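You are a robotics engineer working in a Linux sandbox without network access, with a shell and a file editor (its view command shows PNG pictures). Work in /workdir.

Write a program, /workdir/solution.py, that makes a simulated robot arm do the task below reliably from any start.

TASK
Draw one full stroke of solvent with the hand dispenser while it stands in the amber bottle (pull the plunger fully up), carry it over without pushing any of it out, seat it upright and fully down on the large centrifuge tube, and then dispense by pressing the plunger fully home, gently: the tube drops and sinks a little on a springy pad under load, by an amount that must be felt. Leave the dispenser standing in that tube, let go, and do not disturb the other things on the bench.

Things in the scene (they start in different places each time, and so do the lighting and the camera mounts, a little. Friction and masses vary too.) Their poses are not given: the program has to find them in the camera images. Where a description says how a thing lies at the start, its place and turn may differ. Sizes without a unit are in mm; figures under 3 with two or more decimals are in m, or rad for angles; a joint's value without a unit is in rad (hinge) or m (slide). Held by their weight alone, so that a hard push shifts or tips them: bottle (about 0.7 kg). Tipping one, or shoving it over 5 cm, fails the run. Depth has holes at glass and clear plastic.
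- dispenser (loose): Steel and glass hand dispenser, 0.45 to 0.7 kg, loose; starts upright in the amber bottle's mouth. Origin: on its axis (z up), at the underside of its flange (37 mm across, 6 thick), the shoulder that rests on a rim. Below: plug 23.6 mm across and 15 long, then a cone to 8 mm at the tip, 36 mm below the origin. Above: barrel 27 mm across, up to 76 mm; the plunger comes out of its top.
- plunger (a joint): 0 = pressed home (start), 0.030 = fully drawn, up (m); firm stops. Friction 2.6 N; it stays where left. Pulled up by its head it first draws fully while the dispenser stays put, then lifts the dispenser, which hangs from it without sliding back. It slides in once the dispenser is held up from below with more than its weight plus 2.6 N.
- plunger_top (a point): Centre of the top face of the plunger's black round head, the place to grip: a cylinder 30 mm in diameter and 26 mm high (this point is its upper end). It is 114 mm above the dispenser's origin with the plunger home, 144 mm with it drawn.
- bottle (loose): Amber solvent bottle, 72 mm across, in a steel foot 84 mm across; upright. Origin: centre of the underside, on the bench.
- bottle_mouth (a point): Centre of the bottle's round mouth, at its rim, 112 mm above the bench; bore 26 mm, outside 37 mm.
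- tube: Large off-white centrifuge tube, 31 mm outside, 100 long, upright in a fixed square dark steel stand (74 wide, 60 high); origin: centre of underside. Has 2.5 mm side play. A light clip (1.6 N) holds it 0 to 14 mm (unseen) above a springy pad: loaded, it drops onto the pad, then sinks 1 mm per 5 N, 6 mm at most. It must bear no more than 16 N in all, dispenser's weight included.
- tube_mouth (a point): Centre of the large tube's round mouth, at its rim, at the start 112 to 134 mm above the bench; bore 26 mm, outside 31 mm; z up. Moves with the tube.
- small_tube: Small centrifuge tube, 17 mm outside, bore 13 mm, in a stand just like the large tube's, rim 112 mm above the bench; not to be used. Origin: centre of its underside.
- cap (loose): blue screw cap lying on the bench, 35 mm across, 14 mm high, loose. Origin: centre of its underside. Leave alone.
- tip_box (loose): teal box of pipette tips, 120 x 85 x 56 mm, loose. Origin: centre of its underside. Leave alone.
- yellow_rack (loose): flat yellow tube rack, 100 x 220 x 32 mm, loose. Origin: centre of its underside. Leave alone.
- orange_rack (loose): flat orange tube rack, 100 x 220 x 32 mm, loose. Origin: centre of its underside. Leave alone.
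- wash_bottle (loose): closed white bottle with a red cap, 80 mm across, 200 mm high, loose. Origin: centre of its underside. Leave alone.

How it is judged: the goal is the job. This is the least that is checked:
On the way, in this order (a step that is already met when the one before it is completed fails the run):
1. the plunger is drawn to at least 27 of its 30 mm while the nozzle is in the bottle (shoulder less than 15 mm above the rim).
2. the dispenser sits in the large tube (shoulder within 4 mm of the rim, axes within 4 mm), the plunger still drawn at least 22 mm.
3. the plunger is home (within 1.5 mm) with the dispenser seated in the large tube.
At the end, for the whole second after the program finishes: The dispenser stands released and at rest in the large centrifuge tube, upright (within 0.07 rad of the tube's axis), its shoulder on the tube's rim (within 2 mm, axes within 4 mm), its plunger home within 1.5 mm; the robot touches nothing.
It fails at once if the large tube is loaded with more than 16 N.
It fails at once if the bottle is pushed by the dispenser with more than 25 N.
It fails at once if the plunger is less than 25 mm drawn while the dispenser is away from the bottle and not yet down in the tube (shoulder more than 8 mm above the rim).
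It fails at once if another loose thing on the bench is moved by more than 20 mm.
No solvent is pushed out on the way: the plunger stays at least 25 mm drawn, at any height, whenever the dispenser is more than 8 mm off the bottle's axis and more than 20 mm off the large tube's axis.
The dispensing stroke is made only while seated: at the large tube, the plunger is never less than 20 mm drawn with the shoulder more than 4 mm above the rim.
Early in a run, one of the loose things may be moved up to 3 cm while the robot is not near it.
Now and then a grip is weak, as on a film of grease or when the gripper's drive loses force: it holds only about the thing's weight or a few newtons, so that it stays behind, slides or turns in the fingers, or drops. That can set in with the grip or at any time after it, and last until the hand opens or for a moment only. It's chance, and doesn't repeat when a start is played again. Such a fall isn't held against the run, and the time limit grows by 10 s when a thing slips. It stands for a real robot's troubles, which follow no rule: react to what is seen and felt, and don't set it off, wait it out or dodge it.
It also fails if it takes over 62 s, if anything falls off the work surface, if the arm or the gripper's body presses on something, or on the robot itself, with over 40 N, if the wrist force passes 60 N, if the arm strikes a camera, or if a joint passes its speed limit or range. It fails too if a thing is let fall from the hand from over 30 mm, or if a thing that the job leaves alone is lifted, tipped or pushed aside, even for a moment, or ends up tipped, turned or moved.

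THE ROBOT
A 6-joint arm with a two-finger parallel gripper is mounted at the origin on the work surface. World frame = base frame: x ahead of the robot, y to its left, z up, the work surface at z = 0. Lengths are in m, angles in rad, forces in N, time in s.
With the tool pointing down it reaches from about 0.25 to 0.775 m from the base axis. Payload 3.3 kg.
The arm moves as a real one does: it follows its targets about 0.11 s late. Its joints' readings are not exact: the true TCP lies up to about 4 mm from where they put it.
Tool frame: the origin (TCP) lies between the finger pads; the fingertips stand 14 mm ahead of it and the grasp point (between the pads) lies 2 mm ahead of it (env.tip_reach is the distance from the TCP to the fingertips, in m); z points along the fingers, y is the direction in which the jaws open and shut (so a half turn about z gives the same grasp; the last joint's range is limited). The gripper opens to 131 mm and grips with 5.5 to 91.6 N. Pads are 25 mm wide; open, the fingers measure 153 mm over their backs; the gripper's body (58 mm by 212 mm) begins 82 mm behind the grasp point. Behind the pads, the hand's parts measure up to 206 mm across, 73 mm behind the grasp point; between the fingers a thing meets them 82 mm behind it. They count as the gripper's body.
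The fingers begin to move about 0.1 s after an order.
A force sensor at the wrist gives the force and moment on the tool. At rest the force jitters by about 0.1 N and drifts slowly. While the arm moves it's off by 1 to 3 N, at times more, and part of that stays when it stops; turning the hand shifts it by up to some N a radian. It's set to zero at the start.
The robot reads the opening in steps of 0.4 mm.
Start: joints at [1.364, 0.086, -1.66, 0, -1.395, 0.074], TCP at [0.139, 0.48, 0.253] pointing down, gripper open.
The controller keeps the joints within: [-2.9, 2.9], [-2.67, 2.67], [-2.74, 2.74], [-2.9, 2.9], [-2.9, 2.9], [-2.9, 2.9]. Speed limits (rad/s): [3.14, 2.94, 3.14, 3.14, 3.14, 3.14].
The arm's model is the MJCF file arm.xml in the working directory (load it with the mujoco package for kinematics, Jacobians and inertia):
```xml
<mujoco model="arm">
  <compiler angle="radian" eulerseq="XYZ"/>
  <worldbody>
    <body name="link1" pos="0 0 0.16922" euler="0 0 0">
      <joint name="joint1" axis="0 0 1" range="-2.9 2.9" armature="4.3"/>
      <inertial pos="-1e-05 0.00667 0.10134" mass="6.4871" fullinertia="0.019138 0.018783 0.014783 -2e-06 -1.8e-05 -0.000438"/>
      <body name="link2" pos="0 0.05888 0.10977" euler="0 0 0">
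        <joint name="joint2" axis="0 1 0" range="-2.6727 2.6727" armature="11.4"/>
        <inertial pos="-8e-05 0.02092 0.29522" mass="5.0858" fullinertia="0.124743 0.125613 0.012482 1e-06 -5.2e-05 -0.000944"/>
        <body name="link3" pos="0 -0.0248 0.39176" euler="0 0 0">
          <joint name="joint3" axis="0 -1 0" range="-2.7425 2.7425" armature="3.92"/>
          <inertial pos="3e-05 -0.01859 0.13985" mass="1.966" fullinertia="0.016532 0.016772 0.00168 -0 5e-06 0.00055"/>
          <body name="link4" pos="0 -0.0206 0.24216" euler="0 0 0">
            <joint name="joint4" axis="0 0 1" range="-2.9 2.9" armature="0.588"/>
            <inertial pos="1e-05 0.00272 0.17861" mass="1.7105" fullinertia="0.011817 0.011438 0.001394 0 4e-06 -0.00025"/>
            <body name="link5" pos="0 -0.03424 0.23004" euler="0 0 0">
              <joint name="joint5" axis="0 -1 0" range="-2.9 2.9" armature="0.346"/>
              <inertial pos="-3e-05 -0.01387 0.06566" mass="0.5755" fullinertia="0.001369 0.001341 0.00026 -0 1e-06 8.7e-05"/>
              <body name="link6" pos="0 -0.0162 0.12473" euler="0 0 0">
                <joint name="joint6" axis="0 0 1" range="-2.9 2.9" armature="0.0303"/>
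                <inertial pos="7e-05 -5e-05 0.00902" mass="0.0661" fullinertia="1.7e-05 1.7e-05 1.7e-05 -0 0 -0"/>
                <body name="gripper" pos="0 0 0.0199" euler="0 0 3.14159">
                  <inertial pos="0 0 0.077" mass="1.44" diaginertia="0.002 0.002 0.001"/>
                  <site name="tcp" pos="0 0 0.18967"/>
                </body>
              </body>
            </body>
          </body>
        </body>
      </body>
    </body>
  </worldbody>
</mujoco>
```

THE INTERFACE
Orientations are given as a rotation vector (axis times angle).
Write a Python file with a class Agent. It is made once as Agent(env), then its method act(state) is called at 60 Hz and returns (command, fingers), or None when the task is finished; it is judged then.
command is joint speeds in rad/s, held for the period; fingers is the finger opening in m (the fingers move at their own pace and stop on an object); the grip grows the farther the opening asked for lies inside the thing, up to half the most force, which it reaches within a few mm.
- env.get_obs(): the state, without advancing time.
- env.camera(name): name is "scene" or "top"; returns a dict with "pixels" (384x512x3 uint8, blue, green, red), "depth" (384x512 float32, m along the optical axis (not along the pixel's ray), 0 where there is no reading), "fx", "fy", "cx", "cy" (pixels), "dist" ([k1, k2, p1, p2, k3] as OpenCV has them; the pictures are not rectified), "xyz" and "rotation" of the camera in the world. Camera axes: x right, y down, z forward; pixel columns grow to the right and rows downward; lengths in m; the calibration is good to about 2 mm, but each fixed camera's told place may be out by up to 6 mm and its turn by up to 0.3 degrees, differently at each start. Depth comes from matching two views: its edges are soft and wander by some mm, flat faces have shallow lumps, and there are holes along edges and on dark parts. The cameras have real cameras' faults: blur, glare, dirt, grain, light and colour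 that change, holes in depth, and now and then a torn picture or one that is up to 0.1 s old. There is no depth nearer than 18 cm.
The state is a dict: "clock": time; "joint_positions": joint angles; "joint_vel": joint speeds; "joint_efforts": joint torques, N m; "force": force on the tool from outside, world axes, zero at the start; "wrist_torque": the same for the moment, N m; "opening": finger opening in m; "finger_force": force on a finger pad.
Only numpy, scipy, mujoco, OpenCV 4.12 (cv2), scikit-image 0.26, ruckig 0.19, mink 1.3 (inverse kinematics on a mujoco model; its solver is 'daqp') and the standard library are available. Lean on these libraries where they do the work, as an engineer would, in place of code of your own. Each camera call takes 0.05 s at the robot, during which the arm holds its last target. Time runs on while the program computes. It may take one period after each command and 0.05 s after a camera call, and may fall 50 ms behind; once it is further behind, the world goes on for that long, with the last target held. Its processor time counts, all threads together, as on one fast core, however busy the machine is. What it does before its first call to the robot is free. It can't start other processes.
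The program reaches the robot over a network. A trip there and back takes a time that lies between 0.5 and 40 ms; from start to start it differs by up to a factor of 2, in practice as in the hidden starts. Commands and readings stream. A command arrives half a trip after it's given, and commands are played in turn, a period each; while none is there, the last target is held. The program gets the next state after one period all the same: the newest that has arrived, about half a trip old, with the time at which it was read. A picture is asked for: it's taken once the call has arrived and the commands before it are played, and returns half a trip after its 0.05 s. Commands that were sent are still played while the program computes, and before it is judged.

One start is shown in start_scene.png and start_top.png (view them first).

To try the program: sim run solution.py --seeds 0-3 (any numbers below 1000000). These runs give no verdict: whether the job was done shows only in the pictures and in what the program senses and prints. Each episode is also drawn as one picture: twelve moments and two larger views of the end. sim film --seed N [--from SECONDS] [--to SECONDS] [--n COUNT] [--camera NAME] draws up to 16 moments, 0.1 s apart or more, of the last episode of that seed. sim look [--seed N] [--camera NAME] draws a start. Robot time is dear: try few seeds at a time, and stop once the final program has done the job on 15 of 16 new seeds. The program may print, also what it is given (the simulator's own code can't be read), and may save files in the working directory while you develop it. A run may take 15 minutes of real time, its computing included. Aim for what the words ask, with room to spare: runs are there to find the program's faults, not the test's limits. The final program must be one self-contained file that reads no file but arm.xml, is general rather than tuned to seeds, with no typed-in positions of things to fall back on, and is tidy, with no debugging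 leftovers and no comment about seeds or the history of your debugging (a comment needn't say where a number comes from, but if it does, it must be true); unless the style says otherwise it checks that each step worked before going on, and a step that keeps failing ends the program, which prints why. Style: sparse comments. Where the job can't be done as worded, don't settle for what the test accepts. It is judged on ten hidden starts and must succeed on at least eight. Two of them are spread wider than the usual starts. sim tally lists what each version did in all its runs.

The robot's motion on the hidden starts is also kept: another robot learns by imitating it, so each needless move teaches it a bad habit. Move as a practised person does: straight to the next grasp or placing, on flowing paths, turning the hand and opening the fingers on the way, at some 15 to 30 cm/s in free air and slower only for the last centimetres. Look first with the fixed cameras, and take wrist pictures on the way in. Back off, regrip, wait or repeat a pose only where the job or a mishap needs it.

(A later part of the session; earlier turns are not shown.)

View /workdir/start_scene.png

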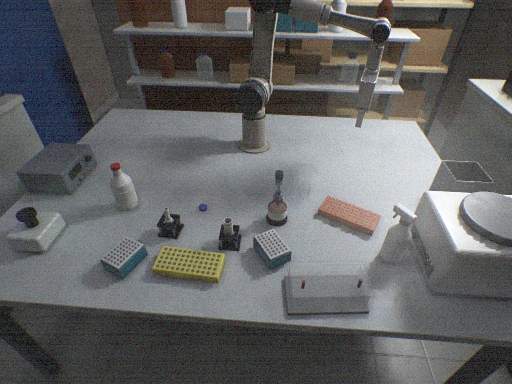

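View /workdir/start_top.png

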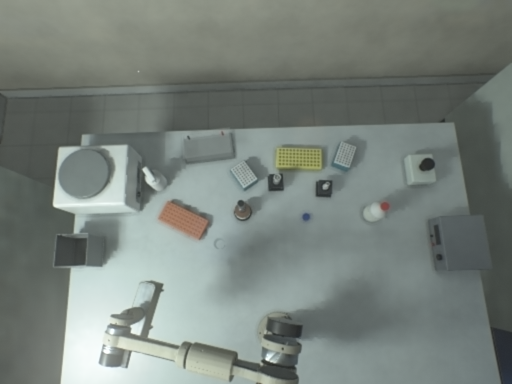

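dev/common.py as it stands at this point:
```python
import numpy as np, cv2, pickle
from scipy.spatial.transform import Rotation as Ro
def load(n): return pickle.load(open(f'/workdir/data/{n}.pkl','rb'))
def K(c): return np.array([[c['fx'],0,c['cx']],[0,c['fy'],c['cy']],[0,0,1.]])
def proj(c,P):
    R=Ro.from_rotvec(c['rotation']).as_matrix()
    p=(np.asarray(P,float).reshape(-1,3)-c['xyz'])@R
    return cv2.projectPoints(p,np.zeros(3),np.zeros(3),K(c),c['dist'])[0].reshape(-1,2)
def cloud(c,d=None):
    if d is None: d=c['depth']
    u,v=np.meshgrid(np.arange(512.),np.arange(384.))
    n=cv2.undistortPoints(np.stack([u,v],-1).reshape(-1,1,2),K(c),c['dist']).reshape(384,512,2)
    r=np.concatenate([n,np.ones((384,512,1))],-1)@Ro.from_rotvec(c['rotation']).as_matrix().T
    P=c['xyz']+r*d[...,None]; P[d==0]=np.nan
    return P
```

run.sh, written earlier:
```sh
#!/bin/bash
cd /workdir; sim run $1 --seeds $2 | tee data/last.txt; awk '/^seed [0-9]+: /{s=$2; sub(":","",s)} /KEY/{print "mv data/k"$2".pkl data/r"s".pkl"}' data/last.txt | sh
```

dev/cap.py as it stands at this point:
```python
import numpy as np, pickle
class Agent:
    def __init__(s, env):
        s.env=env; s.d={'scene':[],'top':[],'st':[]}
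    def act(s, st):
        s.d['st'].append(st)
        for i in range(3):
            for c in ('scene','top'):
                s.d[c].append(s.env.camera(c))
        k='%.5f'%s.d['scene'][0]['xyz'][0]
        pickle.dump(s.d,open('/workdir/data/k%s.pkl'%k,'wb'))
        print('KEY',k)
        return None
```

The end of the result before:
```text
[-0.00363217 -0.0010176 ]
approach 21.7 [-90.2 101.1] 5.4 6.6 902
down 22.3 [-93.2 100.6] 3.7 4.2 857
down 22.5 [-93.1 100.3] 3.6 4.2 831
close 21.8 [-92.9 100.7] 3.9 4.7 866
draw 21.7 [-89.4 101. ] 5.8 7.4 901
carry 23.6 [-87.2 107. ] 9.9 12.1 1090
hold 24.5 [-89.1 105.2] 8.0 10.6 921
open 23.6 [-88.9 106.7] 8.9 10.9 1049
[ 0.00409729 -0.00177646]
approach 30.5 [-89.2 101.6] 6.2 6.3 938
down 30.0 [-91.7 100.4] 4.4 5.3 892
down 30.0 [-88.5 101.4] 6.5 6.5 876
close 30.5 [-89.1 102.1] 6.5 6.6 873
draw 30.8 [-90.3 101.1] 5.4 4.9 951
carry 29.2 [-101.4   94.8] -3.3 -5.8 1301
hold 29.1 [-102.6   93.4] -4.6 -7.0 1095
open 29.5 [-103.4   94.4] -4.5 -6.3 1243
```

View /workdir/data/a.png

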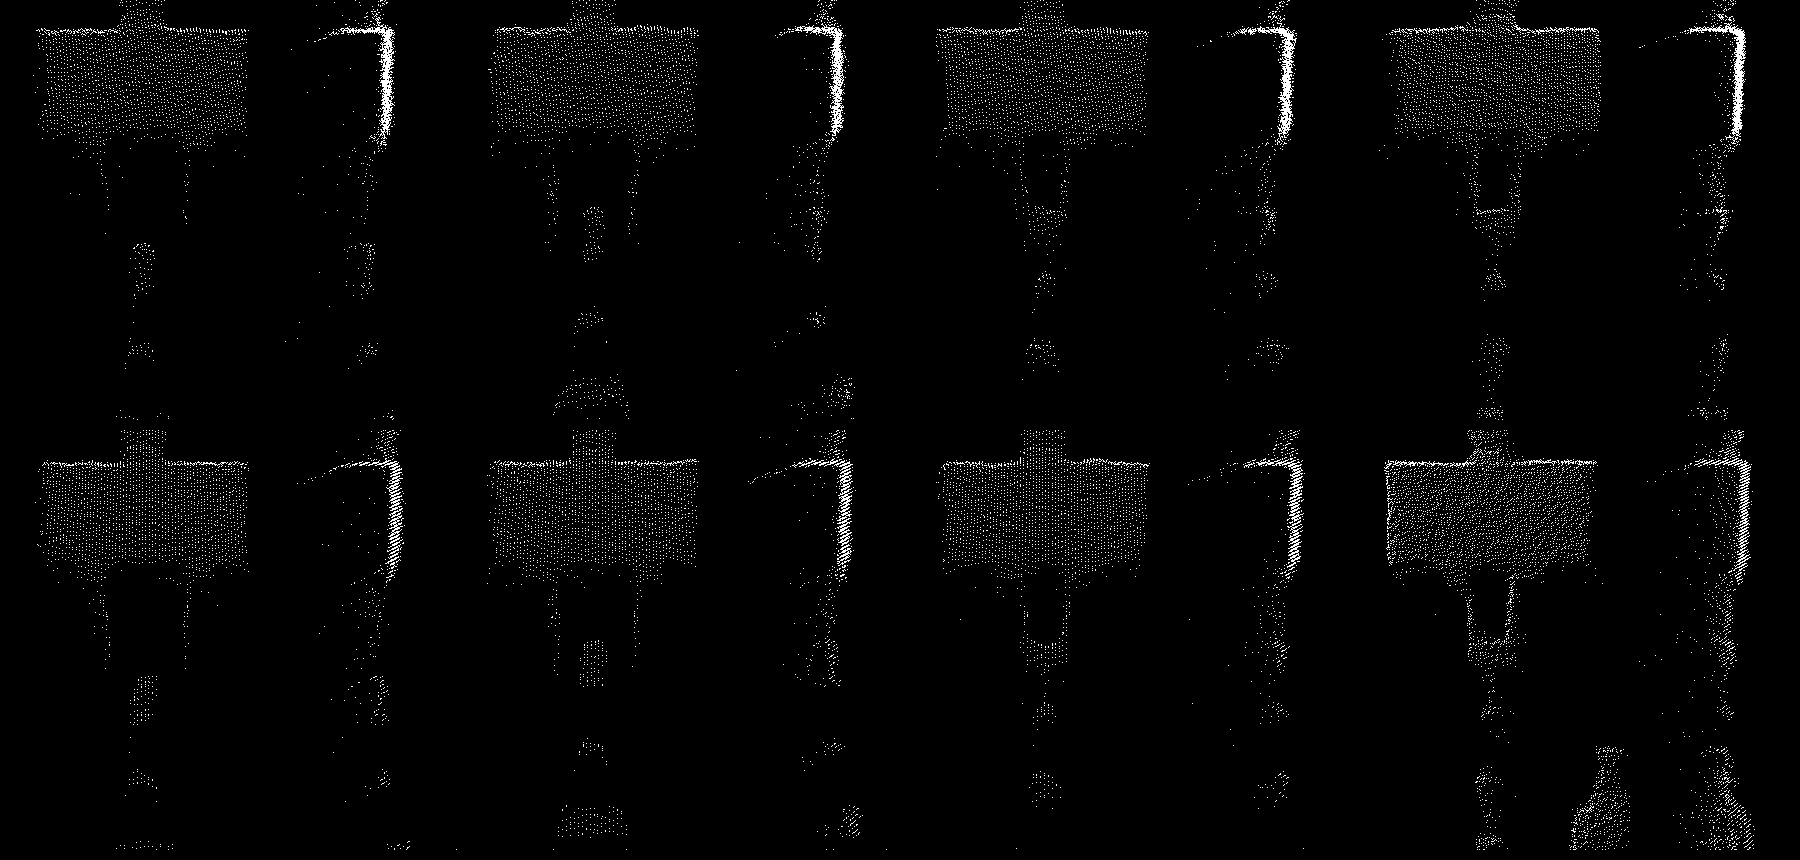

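```bash
cd /workdir; cat > solution.py <<'E'
"""Draw a stroke with the hand dispenser in the amber bottle and dispense it into the large tube."""
from collections import deque
from pathlib import Path

import cv2
import mujoco
import numpy as np
from scipy import ndimage
from scipy.optimize import least_squares
from scipy.spatial.transform import Rotation

cv2.setNumThreads(1)

DT = 1 / 60
UP = np.array([0.0, 0.0, 1.0])

BOTTLE_RIM = 0.112
TUBE_RIM_MAX = 0.134
SEAT_RANGE = (0.108, 0.121)  # height of the shoulder once the tube is down on its pad
NOZZLE = 0.036
HEAD_TOP = 0.114
STROKE = 0.030
GRIP = 0.094  # TCP above the shoulder, plunger home: the whole head lies on the pads
HAND_FACE = 0.027  # TCP to the broad face of the gripper's body
WRIST_TO_TCP = 0.19

OPEN, NEARLY_SHUT, SHUT, RELEASED = 0.100, 0.040, 0.020, 0.070
TRAVEL_Z = 0.295
TRAVEL_SPEED = 0.27
SEAT_LOAD, MAX_LOAD = 4.0, 12.5
ATTEMPTS = 5

RING = np.exp(2j * np.pi * np.arange(16) / 16)
SQUARE = np.array([1 + 1j, -1 + 1j, -1 - 1j, 1 - 1j])


class Failure(Exception):
    """The job cannot go on."""


class Mishap(Exception):
    """A step went wrong; it is worth looking and trying again."""


class Camera:
    """A fixed camera, its told pose levelled against the bench."""

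    def __init__(self, shots):
        shot = shots[0]
        self.K = np.array([[shot["fx"], 0, shot["cx"]], [0, shot["fy"], shot["cy"]], [0, 0, 1.0]])
        self.dist = np.asarray(shot["dist"], float)
        self.R = Rotation.from_rotvec(shot["rotation"]).as_matrix()
        self.xyz = np.array(shot["xyz"], float)
        self.scale = 1.0
        h, w = shot["depth"].shape
        knots = np.dstack(np.meshgrid(np.arange(0.0, w + 1, 8), np.arange(0.0, h + 1, 8)))
        rays = cv2.undistortPoints(knots.reshape(-1, 1, 2), self.K, self.dist).reshape(knots.shape)
        u, v = np.meshgrid(np.arange(w, dtype=np.float32) / 8, np.arange(h, dtype=np.float32) / 8)
        rays = cv2.remap(rays.astype(np.float32), u, v, cv2.INTER_LINEAR)
        self.rays = np.dstack([rays, np.ones((h, w), np.float32)])
        self.update(shots)
        self.level()

    def update(self, shots):
        depths = np.stack([s["depth"] for s in shots])
        self.depth = depths.sum(0) / np.maximum((depths > 0).sum(0), 1).astype(np.float32)
        self.image = np.mean([s["pixels"] for s in shots], 0, dtype=np.float32)

    def level(self):
        p = self.cloud(np.s_[::3, ::3])
        p = p[(abs(p[:, 2]) < 0.03) & (abs(p[:, 0] - 0.35) < 0.5) & (abs(p[:, 1]) < 0.7)]
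        a = np.c_[p[:, :2] - self.xyz[:2], np.ones(len(p))]
        keep = np.ones(len(p), bool)
        for _ in range(5):
            plane = np.linalg.lstsq(a[keep], p[keep, 2], rcond=None)[0]
            error = p[:, 2] - a @ plane
            keep = abs(error) < 2.5 * error[keep].std()
        self.R = Rotation.from_rotvec([-plane[1], plane[0], 0]).as_matrix() @ self.R
        # The bench's height error is shared between the mount and the depth scale.
        self.xyz[2] -= 0.6 * plane[2]
        self.scale = 1 + 0.4 * plane[2] / self.xyz[2]

    def cloud(self, window=np.s_[:, :]):
        depth = self.depth[window]
        ok = depth > 0
        return (self.rays[window][ok] * (self.scale * depth[ok, None])) @ self.R.T + self.xyz

    def cloud_near(self, point, size=70):
        u, v = self.project(point[None])[0].astype(int)
        return self.cloud(np.s_[max(v - size, 0):v + size, max(u - size, 0):u + size])

    def project(self, points):
        p = (points - self.xyz) @ self.R
        x, y = p[:, 0] / p[:, 2], p[:, 1] / p[:, 2]
        k1, k2, p1, p2, k3 = self.dist
        r = x * x + y * y
        gain = 1 + r * (k1 + r * (k2 + r * k3))
        u = x * gain + 2 * p1 * x * y + p2 * (r + 2 * x * x)
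        v = y * gain + 2 * p2 * x * y + p1 * (r + 2 * y * y)
        return (np.c_[u, v] @ self.K[:2, :2] + self.K[:2, 2]).astype(np.float32)

    def axes_at(self, point):
        """Level unit vectors at a point: towards the camera, and across its line of sight."""
        toward = np.r_[self.xyz[:2] - point[:2], 0]
        toward /= np.linalg.norm(toward)
        return toward, np.cross(UP, toward)


def prism(outline, z0, z1, taper=1.0):
    """Corners in m of an upright prism given in mm, its outline as complex numbers."""
    corners = np.r_[outline, outline * taper]
    return np.c_[corners.real, corners.imag, np.repeat([z0, z1], len(outline))] / 1000


BOTTLE = [prism(RING * r, z0, z1) for r, z0, z1 in
          [(42, 0, 9), (36, 9, 26), (36.5, 26, 62), (34.5, 59, 59.1), (18.5, 92, 112)]]
NOZZLE_PARTS = [prism(RING * 4, -36, -15, 2.95), prism(RING * 11.8, -15, 0)]
FLANGE, FOOT_RING, PISTON, ROD, TOP_RING, HEAD = (
    prism(RING * r, z0, z1) for r, z0, z1 in
    [(18.5, 0, 6), (13.5, 6, 18), (9, 20, 29), (4, 29, 88), (13.5, 66, 76), (15, 88, 114)])


def dispenser_model(origin, drawn):
    rise = drawn * UP
    return [part + origin for part in (FLANGE, FOOT_RING, PISTON + rise, ROD + rise, TOP_RING, HEAD + rise)]


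def bottle_model(params):
    base = np.r_[params, 0]
    return [part + base for part in BOTTLE] + dispenser_model(base + BOTTLE_RIM * UP, 0)


def stand_model(params, radius=15.5):
    """params: x, y, a tenth of the turn, height of the rim."""
    square, rim = SQUARE * np.exp(10j * params[2]), 1000 * params[3]
    parts = [prism(square * 37, 0, 5.5), prism(square * 27, 5.5, 46), prism(square * 31.5, 46, 58),
             prism(RING * radius, 58, rim), prism(RING * radius, rim, rim + 0.1),
             prism(RING * (radius - 3), rim, rim + 0.1)]
    return [part + np.r_[params[:2], 0] for part in parts]


def finger_model(tcp, rotation, opening):
    parts = []
    for side in (-1, 1):
        for levels in ([(0.014, 0, 0.005), (-0.07, 0.002, 0.012)], [(0.014, 0, 0.002), (-0.03, 0, 0.002)]):
            corners = [(x, side * (opening / 2 + y), z) for z, *ys in levels for y in ys for x in (-0.012, 0.012)]
            parts.append(np.array(corners) @ rotation.T + tcp)
    return parts


def match(cam, model, guesses, margin=3):
    """Fit a model to the picture, from the best guess; returns its parameters and a quality up to 1.

    model(params) gives convex parts, hindmost first. The colour of each part is free.
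    """
    guesses = np.atleast_2d(guesses)
    mask = np.zeros(cam.depth.shape, np.uint8)
    for guess in guesses:
        for part in model(guess):
            cv2.fillConvexPoly(mask, cv2.convexHull(np.rint(cam.project(part)).astype(np.int32)), 1)
    mask = cv2.dilate(mask, cv2.getStructuringElement(cv2.MORPH_ELLIPSE, (2 * margin + 1,) * 2))
    if not mask.any():
        return guesses[0], 0.0
    pixels = cv2.findNonZero(mask)[:, 0]
    seen = cam.image[pixels[:, 1], pixels[:, 0]]
    grid = pixels.T.astype(np.float32)
    slope = (grid - grid.mean(1, keepdims=True)) / 30

    def residual(params):
        free, layers = np.ones(len(pixels), np.float32), []
        for part in model(params)[::-1]:
            hull = cv2.convexHull(cam.project(part))[:, 0]
            edge = np.concatenate([hull[1:], hull[:1]]) - hull
            normal = edge[:, ::-1] * np.float32([1, -1]) / np.hypot(*edge.T)[:, None]
            outside = (normal @ grid - (normal * hull).sum(1)[:, None]).max(0)
            layers.append(free * (0.5 - 0.5 * np.tanh(outside / 0.8)))
            free = free - layers[-1]
        a = np.array(layers + [free, free * slope[0], free * slope[1]], float)
        colours = np.linalg.solve(a @ a.T + 0.01 * np.eye(len(a)), a @ seen)
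        return (a.T @ colours - seen).ravel()

    start = min(guesses, key=lambda g: abs(residual(g)).sum())
    variance = seen.var(0).mean() + 1e-6
    fit = least_squares(lambda d: residual(start + 0.01 * (d - 1)), np.ones(len(start)), diff_step=0.02,
                        loss="soft_l1", f_scale=0.25 * variance ** 0.5, max_nfev=8, xtol=5e-3, ftol=1e-3)
    return start + 0.01 * (fit.x - 1), 1 - np.mean(fit.fun ** 2) / variance


def find_candidates(cloud):
    """Places that look like a lone plunger head, and like a tube in a stand; the bulkiest first."""
    cell, origin, shape = 0.004, np.array([0.1, -0.7]), (190, 350)
    cloud = cloud[(cloud[:, 2] > 0.04) & (cloud[:, 2] < 0.3)]
    index = np.rint((cloud[:, :2] - origin) / cell).astype(int)
    inside = ((index >= 0) & (index < shape)).all(1)
    cells, z = np.ravel_multi_index(index[inside].T, shape), cloud[inside, 2]
    radius = np.hypot(*np.mgrid[-15:16, -15:16]) * cell

    def count(z0, z1, r0, r1):
        hits = np.bincount(cells[(z > z0) & (z < z1)], minlength=shape[0] * shape[1])
        ring = ndimage.gaussian_filter(((radius >= r0) & (radius < r1)).astype(np.float32), 1)
        return cv2.filter2D(hits.reshape(shape).astype(np.float32), -1, ring)

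    def peaks(score):
        found = np.argwhere((score == ndimage.maximum_filter(score, 15)) & (score > 10))
        return origin + cell * found[np.argsort(-score[tuple(found.T)])][:3]

    heads = count(0.19, 0.24, 0, 0.018) - 0.5 * count(0.09, 0.3, 0.03, 0.055)
    tubes = (np.minimum(count(0.08, 0.14, 0, 0.018), count(0.045, 0.07, 0.018, 0.04))
             - 0.5 * count(0.09, 0.3, 0.03, 0.048) - count(0.15, 0.3, 0, 0.03))
    return peaks(heads), peaks(tubes)


def find_bottle(cams, candidates):
    """The bottle's place as each camera has it."""
    for xy in candidates:
        fits = [match(cam, bottle_model, xy) for cam in cams]
        if max(quality for _, quality in fits) > 0.65 and np.linalg.norm(fits[0][0] - fits[1][0]) < 0.025:
            return np.array([place for place, _ in fits])
    raise Mishap("the bottle with the dispenser was not seen")


def find_large_tube(cams, candidates):
    """The large tube's place as each camera has it, and the quality of each."""
    for xy in candidates:
        guesses = [np.r_[xy, turn / 10, 0.123] for turn in np.arange(6) * np.pi / 12]
        fits = [match(cam, stand_model, guesses) for cam in cams]
        quality = np.array([q for _, q in fits])
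        as_small = [match(cam, lambda p: stand_model(np.r_[p, fit[2], 0.112], 8.5), fit[:2])[1]
                    for cam, (fit, _) in zip(cams, fits)]
        if quality.max() > 0.65 and quality.sum() > sum(as_small):
            return np.array([fit[:2] for fit, _ in fits]), quality
    raise Mishap("the large tube was not seen")


def reachable_height(xy):
    """The highest the TCP can be over a place, pointing down, with the elbow still bent."""
    return np.sqrt(max(0.858 ** 2 - xy @ xy, 0)) - 0.055


class Arm:
    """Moves the downward-pointing tool by a sum of overlapping smooth strokes and a felt-for velocity."""

    def __init__(self):
        here = Path(__file__).with_name("arm.xml")
        self.model = mujoco.MjModel.from_xml_path(str(here) if here.exists() else "arm.xml")
        self.data = mujoco.MjData(self.model)
        self.strokes = []
        self.creep = np.zeros(3)
        self.step = np.zeros(4)

    def start(self, joints):
        self.joints = np.array(joints, float)
        tcp, rotation = self.pose(self.joints)
        self.goal = np.r_[tcp, np.arctan2(-rotation[0, 1], rotation[1, 1])]

    def pose(self, joints):
        self.data.qpos[:] = joints
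        mujoco.mj_kinematics(self.model, self.data)
        return self.data.site_xpos[0].copy(), self.data.site_xmat[0].reshape(3, 3).copy()

    @property
    def end(self):
        """x, y, z and yaw once the strokes under way are played out."""
        return self.goal + sum(np.sum(s, 0) for s in self.strokes)

    def glide(self, shift, speed, ramp, delay=0.0, turn=0.0):
        """Add a stroke; returns the time until it ends."""
        cruise = max(np.linalg.norm(shift) / speed, abs(turn) / 1.2, ramp)
        profile = np.convolve(np.ones(round(cruise / DT)), np.hanning(round(ramp / DT) + 2)[1:-1])
        profile = np.r_[np.zeros(round(max(delay, 0) / DT)), profile / profile.sum()]
        self.strokes.append(deque(np.outer(profile, np.r_[shift, turn])))
        return len(profile) * DT

    def brake(self, time=0.2):
        fade = np.cos(np.linspace(0, np.pi / 2, round(time / DT) + 1)[1:]) ** 2
        self.strokes = [deque(np.outer(fade, self.step))]
        self.creep = np.zeros(3)

    def command(self):
        self.step = np.r_[self.creep * DT, 0] + sum(s.popleft() for s in self.strokes)
        self.strokes = [s for s in self.strokes if s]
        self.goal = self.goal + self.step
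        tcp, rotation = self.pose(self.joints)
        mujoco.mj_comPos(self.model, self.data)
        jac = np.zeros((6, 6))
        mujoco.mj_jacSite(self.model, self.data, jac[:3], jac[3:], 0)
        c, s = np.cos(self.goal[3]), np.sin(self.goal[3])
        wanted = np.array([[-c, -s, 0], [-s, c, 0], [0, 0, -1]])
        error = np.r_[self.goal[:3] - tcp, Rotation.from_matrix(wanted @ rotation.T).as_rotvec()]
        speeds = jac.T @ np.linalg.solve(jac @ jac.T + 1e-4 * np.eye(6), error) / DT
        speeds /= max(1.0, abs(speeds).max() / 2.0)
        self.joints += speeds * DT
        return speeds


class Agent:
    """Places are kept as the scene camera has them; self.offset is the hand as seen less the hand as read."""

    def __init__(self, env):
        self.env = env
        self.arm = Arm()
        self.fingers = 0.131
        self.holding = False
        self.weight = 5.5
        self.wrenches = deque(maxlen=90)
        self.script = None

    def act(self, state):
        self.state = state
        self.tcp = self.arm.pose(state["joint_positions"])[0]
        self.wrenches.append(np.r_[state["force"], state["wrist_torque"]])
        if self.script is None:
            self.arm.start(state["joint_positions"])
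            self.script = self.job()
        try:
            next(self.script)
        except StopIteration:
            return None
        except Failure as reason:
            print("Stopped:", reason)
            return None
        return self.arm.command(), self.fingers

    def job(self):
        self.survey()
        site, drawn = self.bottle, 0.0
        for attempt in range(ATTEMPTS):
            try:
                yield from self.grasp(site, drawn, first=attempt == 0)
                if site is self.bottle:
                    yield from self.draw(drawn)
                    yield from self.carry()
                    yield from self.seat()
                    drawn = STROKE
                yield from self.dispense(drawn)
                yield from self.release()
                print("Done: the dispenser stands in the large tube, its plunger home.")
                return
            except Mishap as reason:
                print("Mishap:", reason)
                site, drawn = yield from self.recover()
        raise Failure(f"the job was not done in {ATTEMPTS} attempts")

    # Sensing

    def felt(self, samples):
        return np.median(list(self.wrenches)[-samples:], 0)

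    def tick(self):
        yield
        if self.holding and self.state["opening"] < 0.026:
            self.holding = False
            raise Mishap("the dispenser slipped out of the fingers")

    def wait(self, time):
        for _ in range(round(time / DT)):
            yield from self.tick()

    def settle(self, time=0.15):
        while self.arm.strokes:
            yield from self.tick()
        yield from self.wait(time)

    def comply(self, rest, lever, gain, slack):
        """Give way sideways to the push that the wrist moment shows; returns that push in N."""
        moment = (self.felt(3) - rest)[3:5]
        push = np.array([-moment[1], moment[0]]) / lever
        size = np.linalg.norm(push)
        self.arm.creep[:2] = push / (size + 1e-9) * np.clip(gain * (size - slack), 0, 0.015)
        return size

    def survey(self):
        for _ in range(3):
            cams = [Camera([self.env.camera(name) for _ in range(3)]) for name in ("scene", "top")]
            cloud = np.vstack([cam.cloud() for cam in cams])
            heads, tubes = find_candidates(cloud)
            try:
                bottle = find_bottle(cams, heads)
                tube, quality = find_large_tube(cams, tubes)
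                break
            except Mishap as error:
                reason = error
        else:
            raise Failure(reason)
        spans = tube - bottle
        agree = np.linalg.norm(spans[0] - spans[1]) < 0.007
        self.cam = cams[0]
        self.bottle = np.r_[bottle[0], BOTTLE_RIM]
        self.tube = np.r_[bottle[0] + (spans.mean(0) if agree else spans[quality.argmax()]), np.mean(SEAT_RANGE)]
        self.offset = np.r_[(bottle[0] - bottle[1]) / 2, 0]
        tall = cloud[(cloud[:, 2] > 0.14) & (cloud[:, 2] < 0.3)]
        self.tall_things = tall[np.linalg.norm(tall[:, :2] - bottle[0], axis=1) > 0.045]

    def look(self, count=1):
        """Take scene pictures; returns the tool's pose at about that time."""
        self.cam.update([self.env.camera("scene") for _ in range(count)])
        return self.arm.pose((self.state["joint_positions"] + self.env.get_obs()["joint_positions"]) / 2)

    def sight_hand(self, tcp, rotation):
        """Correct the offset along the line of sight, from the depth of the gripper's face."""
        normal = rotation[:, 0] * np.sign(rotation[:, 0] @ (self.cam.xyz - tcp))
        p = self.cam.cloud_near(tcp + 0.13 * UP) - tcp - self.offset
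        out = p @ normal - HAND_FACE
        face = (abs(p[:, 2] - 0.135) < 0.03) & (abs(p @ rotation[:, 1]) < 0.07) & (abs(out) < 0.025)
        if face.sum() > 100:
            self.offset += normal * np.median(out[face])

    def sight_fingers(self, tcp, rotation):
        """Correct the offset across the line of sight, from the open fingers."""
        def model(p):
            return finger_model(tcp + self.offset + p[0] * rotation[:, 1], rotation, self.state["opening"])

        shift, quality = match(self.cam, model, np.linspace(-0.008, 0.008, 9)[:, None], margin=1)
        if quality > 0.5 and abs(shift[0]) < 0.011:
            self.offset += shift[0] * rotation[:, 1]

    def sight_bottle(self):
        """Find the bottle again, as it may have been moved."""
        toward, across = self.cam.axes_at(self.bottle)
        fits = [match(self.cam, bottle_model, self.bottle[:2])]
        p = self.cam.cloud_near(self.bottle) - self.bottle
        p = p[(abs(p @ across) < 0.046) & (abs(p @ toward) < 0.055) & (p[:, 2] > 0.055) & (p[:, 2] < HEAD_TOP)]
        if len(p) > 10:
            shift = (np.median(p, 0) - 0.01 * toward)[:2]
            if np.linalg.norm(shift) > 0.006:
                fits.append(match(self.cam, bottle_model, self.bottle[:2] + shift))
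        place, quality = max(fits, key=lambda fit: fit[1])
        if quality > 0.5:
            self.bottle[:2] = place

    def sight_hanging(self, tcp):
        """Correct the offset across the line of sight; returns how far the dispenser hangs below the TCP."""
        across = self.cam.axes_at(tcp)[1]

        def model(p):
            origin = tcp + self.offset + p[0] * across - p[1] * UP
            return [part + origin for part in NOZZLE_PARTS] + dispenser_model(origin, STROKE)

        hang = GRIP + STROKE
        (shift, seen), quality = match(self.cam, model, [(0, hang + s) for s in np.arange(-0.006, 0.035, 0.006)])
        if quality < 0.5 or abs(shift) > 0.015:
            return hang
        self.offset += shift * across
        return seen

    def sight_standing(self, site):
        """How far the plunger of a dispenser standing at the site is drawn, or None if it is not there."""
        p = self.cam.cloud_near(site + HEAD_TOP * UP) - site
        p = p[(np.linalg.norm(p[:, :2], axis=1) < 0.03) & (p[:, 2] > 0.055) & (p[:, 2] < HEAD_TOP + STROKE)]
        if len(p) < 15:
            return None
        across = self.cam.axes_at(site)[1]
        (_, rise, drawn), quality = match(
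            self.cam, lambda p: dispenser_model(site + p[0] * across + p[1] * UP, p[2]),
            [(0, 0, d) for d in np.linspace(0, STROKE, 7)])
        return float(np.clip(drawn, 0, STROKE)) if quality > 0.5 and abs(rise) < 0.012 else None

    # Steps

    def shift_to(self, site):
        """The level shift from where the strokes under way end to over the site."""
        return np.r_[(site - self.offset)[:2] - self.arm.end[:2], 0]

    def cross_to(self, site, delay=0.0):
        """Glide over the site, turning the jaws across the line of sight; returns the time this takes."""
        start, shift = self.arm.end, self.shift_to(site)
        toward = self.cam.axes_at(site)[0]
        turn = (np.arctan2(toward[1], toward[0]) - start[3] + np.pi / 2) % np.pi - np.pi / 2
        time = self.arm.glide(shift, TRAVEL_SPEED, 0.55, delay, turn)
        # Bow outwards where the straight line would pass too near the base.
        line = start[:2] + np.linspace(0, 1, 21)[:, None] * shift[:2]
        nearest = line[np.linalg.norm(line, axis=1).argmin()]
        lack = 0.3 - np.linalg.norm(nearest)
        if lack > 0:
            bow, quarter = np.r_[nearest / np.linalg.norm(nearest) * lack, 0], (time - delay) / 4
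            self.arm.glide(bow, TRAVEL_SPEED, quarter, delay)
            self.arm.glide(-bow, TRAVEL_SPEED, quarter, delay + 2 * quarter)
        return time

    def grasp(self, site, drawn, first):
        self.fingers = OPEN
        height = site[2] + GRIP + drawn
        if first or np.linalg.norm(self.shift_to(site)) > 0.02:
            clear = min(max(TRAVEL_Z + drawn, self.arm.goal[2]), reachable_height(site[:2]))
            self.arm.glide((clear - self.arm.goal[2]) * UP, 0.15, 0.5)
            time = self.cross_to(site)
            self.arm.glide((height - clear) * UP, 0.12, 0.45, time - 0.45)
            yield from self.wait(time + 0.05)
            pose = self.look()
            self.sight_hand(*pose)
            self.sight_fingers(*pose)
            if first:
                self.sight_bottle()
        else:
            self.arm.glide((height - self.arm.goal[2]) * UP, 0.12, 0.3)
        shift = self.shift_to(site)
        self.arm.glide(shift, 0.08, 0.2)
        if np.linalg.norm(shift) > 0.008:
            yield from self.settle(0)
        self.fingers = NEARLY_SHUT + 0.01
        yield from self.settle(0.1)
        yield from self.close()
        self.offset[:2] = site[:2] - self.arm.goal[:2]

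    def close(self):
        """Shut the fingers on the head, centring the hand by touch."""
        self.fingers = NEARLY_SHUT
        yield from self.wait(0.1)
        self.empty = self.felt(5)
        for _ in range(round(1.2 / DT)):
            self.fingers = max(SHUT, self.fingers - 0.035 * DT)
            self.comply(self.empty, WRIST_TO_TCP, 0.01, 0.35)
            yield
            if self.state["finger_force"] > 30:
                break
        self.fingers = SHUT
        self.arm.creep[:] = 0
        if not 0.027 < self.state["opening"] < 0.034:
            raise Mishap("the fingers did not close on the plunger's head")
        if self.state["finger_force"] <= 30:
            raise Mishap("the grip is weak")
        self.holding = True

    def carry_height(self):
        """High enough for the nozzle to clear everything on the way, even if the head slides to the fingertips."""
        span = (self.tube - self.bottle)[:2]
        p = self.tall_things[:, :2] - self.bottle[:2]
        aside = np.linalg.norm(p - np.clip(p @ span / (span @ span), 0, 1)[:, None] * span, axis=1)
        tops = np.sort(self.tall_things[aside < 0.06, 2])
        top = tops[-5] if len(tops) > 10 else TUBE_RIM_MAX
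        limit = min(reachable_height(self.bottle[:2]), reachable_height(self.tube[:2]))
        return min(top + 0.035 + NOZZLE + GRIP + STROKE, limit)

    def draw(self, drawn):
        """Pull the plunger up until the dispenser hangs from it, and go on lifting it out."""
        self.hanging_z = self.arm.goal[2] + STROKE - drawn
        top = self.carry_height()
        time = self.arm.glide((STROKE - drawn + 0.016) * UP, 0.05, 0.3)
        self.arm.glide((top - self.arm.end[2]) * UP, 0.13, 0.45, time - 0.3)
        borne = False
        while self.arm.goal[2] < max(top - 0.022, BOTTLE_RIM + 0.012 + NOZZLE + GRIP + STROKE) and self.arm.strokes:
            lifted = self.tcp[2] - self.hanging_z
            if lifted < 0.02:
                self.comply(self.empty, WRIST_TO_TCP + GRIP, 0.003, 0.8)
            else:
                self.arm.creep[:] = 0
            borne = borne or (lifted > 0.002 and self.empty[2] - self.felt(6)[2] > 3.8)
            if self.state["finger_force"] < 20 or (lifted > 0.025 and not borne):
                raise Mishap("the grip did not lift the dispenser")
            yield from self.tick()
        self.arm.creep[:] = 0

    def carry(self):
        time = self.cross_to(self.tube)
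        hover = TUBE_RIM_MAX + NOZZLE + GRIP + STROKE
        self.arm.glide((hover - self.arm.end[2]) * UP, 0.12, 0.3, time - 0.25)
        yield from self.wait(time)
        self.hanging = self.felt(60)
        self.weight = np.clip(self.empty[2] - self.hanging[2], 4.4, 6.9)
        yield from self.wait(0.05)

    def descend(self, speed, acceleration=0.25):
        self.arm.creep[2] += np.clip(-speed - self.arm.creep[2], -acceleration * DT, acceleration * DT)

    def load(self):
        """The load on the tube."""
        return self.felt(3)[2] - self.hanging[2]

    def seat(self):
        """Lower the nozzle into the tube until the tube rests on its pad and bears the dispenser."""
        for _ in range(3):
            tcp, rotation = self.look()
            self.sight_hand(tcp, rotation)
            hang = self.sight_hanging(tcp)
            self.arm.glide(self.shift_to(self.tube), 0.05, 0.12)
            moments = []
            while self.load() < SEAT_LOAD or self.arm.strokes:
                shoulder = self.tcp[2] - hang
                if shoulder < SEAT_RANGE[0] - 0.015:
                    raise Failure("the dispenser met no tube where it was seen")
                push = 0.0
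                if len(moments) < 20:
                    moments.append(self.wrenches[-1][3:])
                    self.hanging[3:] = np.median(moments, 0)
                else:
                    push = self.comply(self.hanging, WRIST_TO_TCP + hang, 0.006, 0.3)
                self.descend((0.05 if shoulder > 0.135 else 0.025) / max(1.0, push))
                yield from self.tick()
            if self.tcp[2] - hang < SEAT_RANGE[1] + 0.014:
                return
            print("Mishap: the nozzle caught on the tube's rim")
            self.arm.creep[:] = 0
            self.arm.glide((TUBE_RIM_MAX + 0.005 + NOZZLE + hang - self.arm.goal[2]) * UP, 0.08, 0.15)
            yield from self.settle(0.3)
            self.hanging = self.felt(10)
        raise Failure("the nozzle would not enter the tube")

    def dispense(self, drawn):
        """Press the plunger until the load rises above its sliding friction."""
        if not self.arm.creep[2]:
            self.hanging = self.empty - np.r_[0, 0, self.weight, 0, 0, 0]
        start, sliding = self.tcp[2], []
        while True:
            travel, load = start - self.tcp[2], self.load()
            sliding.append(load)
            limit = max(np.median(sliding[-60:]) + 1.5, self.weight + 3.5)
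            if load > MAX_LOAD or (travel > drawn - 0.005 and load > limit):
                break
            if travel > drawn + 0.008:
                raise Mishap("the plunger's stop was not felt")
            self.comply(self.hanging, WRIST_TO_TCP + GRIP, 0.003, 0.6)
            self.descend(0.025 if start - self.arm.goal[2] < drawn - 0.004 else 0.005, 0.15)
            yield from self.tick()
        self.arm.creep[:] = 0
        if travel < drawn - 0.005:
            raise Mishap("the plunger stopped early")

    def release(self):
        self.holding = False
        self.fingers = RELEASED
        yield from self.wait(0.2)
        self.arm.glide(0.06 * UP, 0.15, 0.35)
        yield from self.settle(0.1)
        self.look(2)
        drawn = self.sight_standing(self.tube)
        if drawn is None or drawn > 0.004:
            raise Mishap("the dispenser is not seen in the tube with its plunger home")

    def recover(self):
        """Set down what is still held, let go, and see where the dispenser stands."""
        held, self.holding = self.holding, False
        self.arm.brake()
        yield from self.settle(0)
        if held and np.linalg.norm(self.shift_to(self.bottle)) < 0.015 and self.arm.goal[2] > self.hanging_z:
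            self.arm.glide((self.hanging_z - 0.002 - self.arm.goal[2]) * UP, 0.05, 0.25)
            yield from self.settle()
        self.fingers = OPEN
        yield from self.wait(0.5)
        for _ in range(2):
            self.look(3)
            for site in (self.tube, self.bottle):
                drawn = self.sight_standing(site)
                if drawn is not None:
                    return site, drawn
        raise Failure("the dispenser stands neither in the bottle nor in the tube")
E
cat > dev/wrap.py <<'E'

import pickle as _pk, time as _tm
_A=Agent; _match=match; _M=[]
def match(cam,model,g,**k):
    t=_tm.process_time(); r=_match(cam,model,g,**k); _M.append((getattr(model,'__qualname__','?').replace('Agent.','').split('.')[0],np.round(r[0]*1000,1).tolist(),round(float(r[1]),2),round((_tm.process_time()-t)*1000))); return r
class _Env:
    def __init__(s,env,a): s.e=env; s.a=a
    def get_obs(s): return s.e.get_obs()
    def camera(s,c):
        x=s.e.camera(c); s.a.pics.append((s.a.phase,c,s.a.state,x)); return x
class Agent(_A):
    def __init__(s,env):
        s.log=[]; s.pics=[]; s.phase='look'; s.ev=[]; super().__init__(_Env(env,s))
        for n in 'grasp close draw carry seat dispense release recover'.split(): s._wrap(n)
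    def _wrap(s,n):
        f=getattr(s,n)
        def g(*a,**k):
            s.phase=n; s.ev.append((n,s.state['clock'],s.arm.end.copy(),s.offset.copy(),s.tcp.copy(),len(_M))); return (yield from f(*a,**k))
        setattr(s,n,g)
    def act(s,st):
        try: r=super().act(st)
        except Exception:
            import traceback; traceback.print_exc(); r=None
        s.log.append(dict(st,goal=s.arm.goal.copy(),p=s.tcp,phase=s.phase,fingers=s.fingers))
        if r is None or st['clock']>55:
            key='%.5f'%s.pics[0][3]['xyz'][0]
            _pk.dump((s.log,s.pics,dict(ev=s.ev,M=_M,bottle=s.bottle,tube=s.tube,W=s.weight,hang=getattr(s,'hanging',None),empty=getattr(s,'empty',None))),open('/workdir/data/k%s.pkl'%key,'wb')); print('KEY',key); return None
        return r
E
cat > dev/go.sh <<'E'
#!/bin/bash
cd /workdir; cat solution.py dev/wrap.py > logged.py; dev/run.sh logged.py $1 | grep -v -e KEY -e 'drawn, pic' -e printed:; rm logged.py
E
cat > dev/rep.py <<'E'
from common import *
import sys
np.set_printoptions(precision=1,suppress=True)
for n in sys.argv[1:]:
    L,pics,I=load('r'+n); print('==',n,'b',I['bottle']*1000,'t',I['tube']*1000,'W %.1f'%I['W'])
    ev=I['ev']; print('   ',' '.join('%s@%.1f'%e[:2] for e in ev))
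    print('    off',*[e[0]+str(e[3][:2]*1000) for e in ev if e[0] in('grasp','close','draw','dispense')])
    print('    fits',*['%s%s q%.2f'%(m[0][:11],m[1] if m[0][0:2]=='si' else m[1][:2],m[2]) for m in I['M'][6:]])
    if I['hang'] is not None:
        s=[l for l in L if l['phase'] in('seat','dispense','release')]
        if s:
            e=[e for e in ev if e[0] in('dispense','release')]
            print('    maxload %.1f maxM %.2f'%(max(l['force'][2] for l in s)-I['hang'][2],max(np.linalg.norm(l['wrist_torque'][:2]) for l in s)),'closeM %.2f'%max(np.linalg.norm(l['wrist_torque'][:2]) for l in L if l['phase'] in('close','draw')),'hangM',np.round(I['hang'][3:5]*1000),'seat move',(s[25]['goal'][:2]-s[0]['goal'][:2])*1000,'comply',(s[-1]['goal'][:2]-s[25]['goal'][:2])*1000,'z',[round(x[4][2]*1000,1).item() for x in e])
E
chmod +x dev/go.sh; dev/go.sh 2-5; cd dev; python rep.py 2 3 4 5; python plot.py r2 r3
```

View /workdir/data/a.png

```text
seed 2: stopped at 5.28 s: the force at the wrist passed 60 N (5.28 s, 0.14 s of it while the program computed)
  peaks (forces smoothed over 0.04 s; joint_speed as a share of its limit): {'wrist_N': 62.14, 'joint_speed': 0.2}
seed 3: stopped at 6.25 s: the force at the wrist passed 60 N (6.25 s, 0.15 s of it while the program computed)
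  peaks (forces smoothed over 0.04 s; joint_speed as a share of its limit): {'wrist_N': 63.36, 'joint_speed': 0.23}
seed 4: stopped at 5.45 s: the force at the wrist passed 60 N (5.45 s, 0.15 s of it while the program computed)
  peaks (forces smoothed over 0.04 s; joint_speed as a share of its limit): {'wrist_N': 62.65, 'joint_speed': 0.21}
seed 5: stopped at 7.22 s: the force at the wrist passed 60 N (7.22 s, 0.14 s of it while the program computed)
  peaks (forces smoothed over 0.04 s; joint_speed as a share of its limit): {'wrist_N': 63.61, 'joint_speed': 0.24}
4 run
Traceback (most recent call last):
  File "/workdir/dev/rep.py", line 5, in <module>
    L,pics,I=load('r'+n); print('==',n,'b',I['bottle']*1000,'t',I['tube']*1000,'W %.1f'%I['W'])
             ~~~~^^^^^^^
  File "/workdir/dev/common.py", line 3, in load
    def load(n): return pickle.load(open(f'/workdir/data/{n}.pkl','rb'))
                                    ~~~~^^^^^^^^^^^^^^^^^^^^^^^^^^^^^^^
FileNotFoundError: [Errno 2] No such file or directory: '/workdir/data/r2.pkl'
Traceback (most recent call last):
  File "/workdir/dev/plot.py", line 21, in <module>
    a=a.split(':'); o.append(plot(a[0],*map(float,a[1:])))
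                             ~~~~^^^^^^^^^^^^^^^^^^^^^^^^
  File "/workdir/dev/plot.py", line 4, in plot
    L=[l for l in load(n)[0] if t0<=l['clock']<=t1]; t=np.array([l['clock'] for l in L]); g=lambda k:np.array([l[k] for l in L])
                  ~~~~^^^
  File "/workdir/dev/common.py", line 3, in load
    def load(n): return pickle.load(open(f'/workdir/data/{n}.pkl','rb'))
                                    ~~~~^^^^^^^^^^^^^^^^^^^^^^^^^^^^^^^
FileNotFoundError: [Errno 2] No such file or directory: '/workdir/data/r2.pkl'
```

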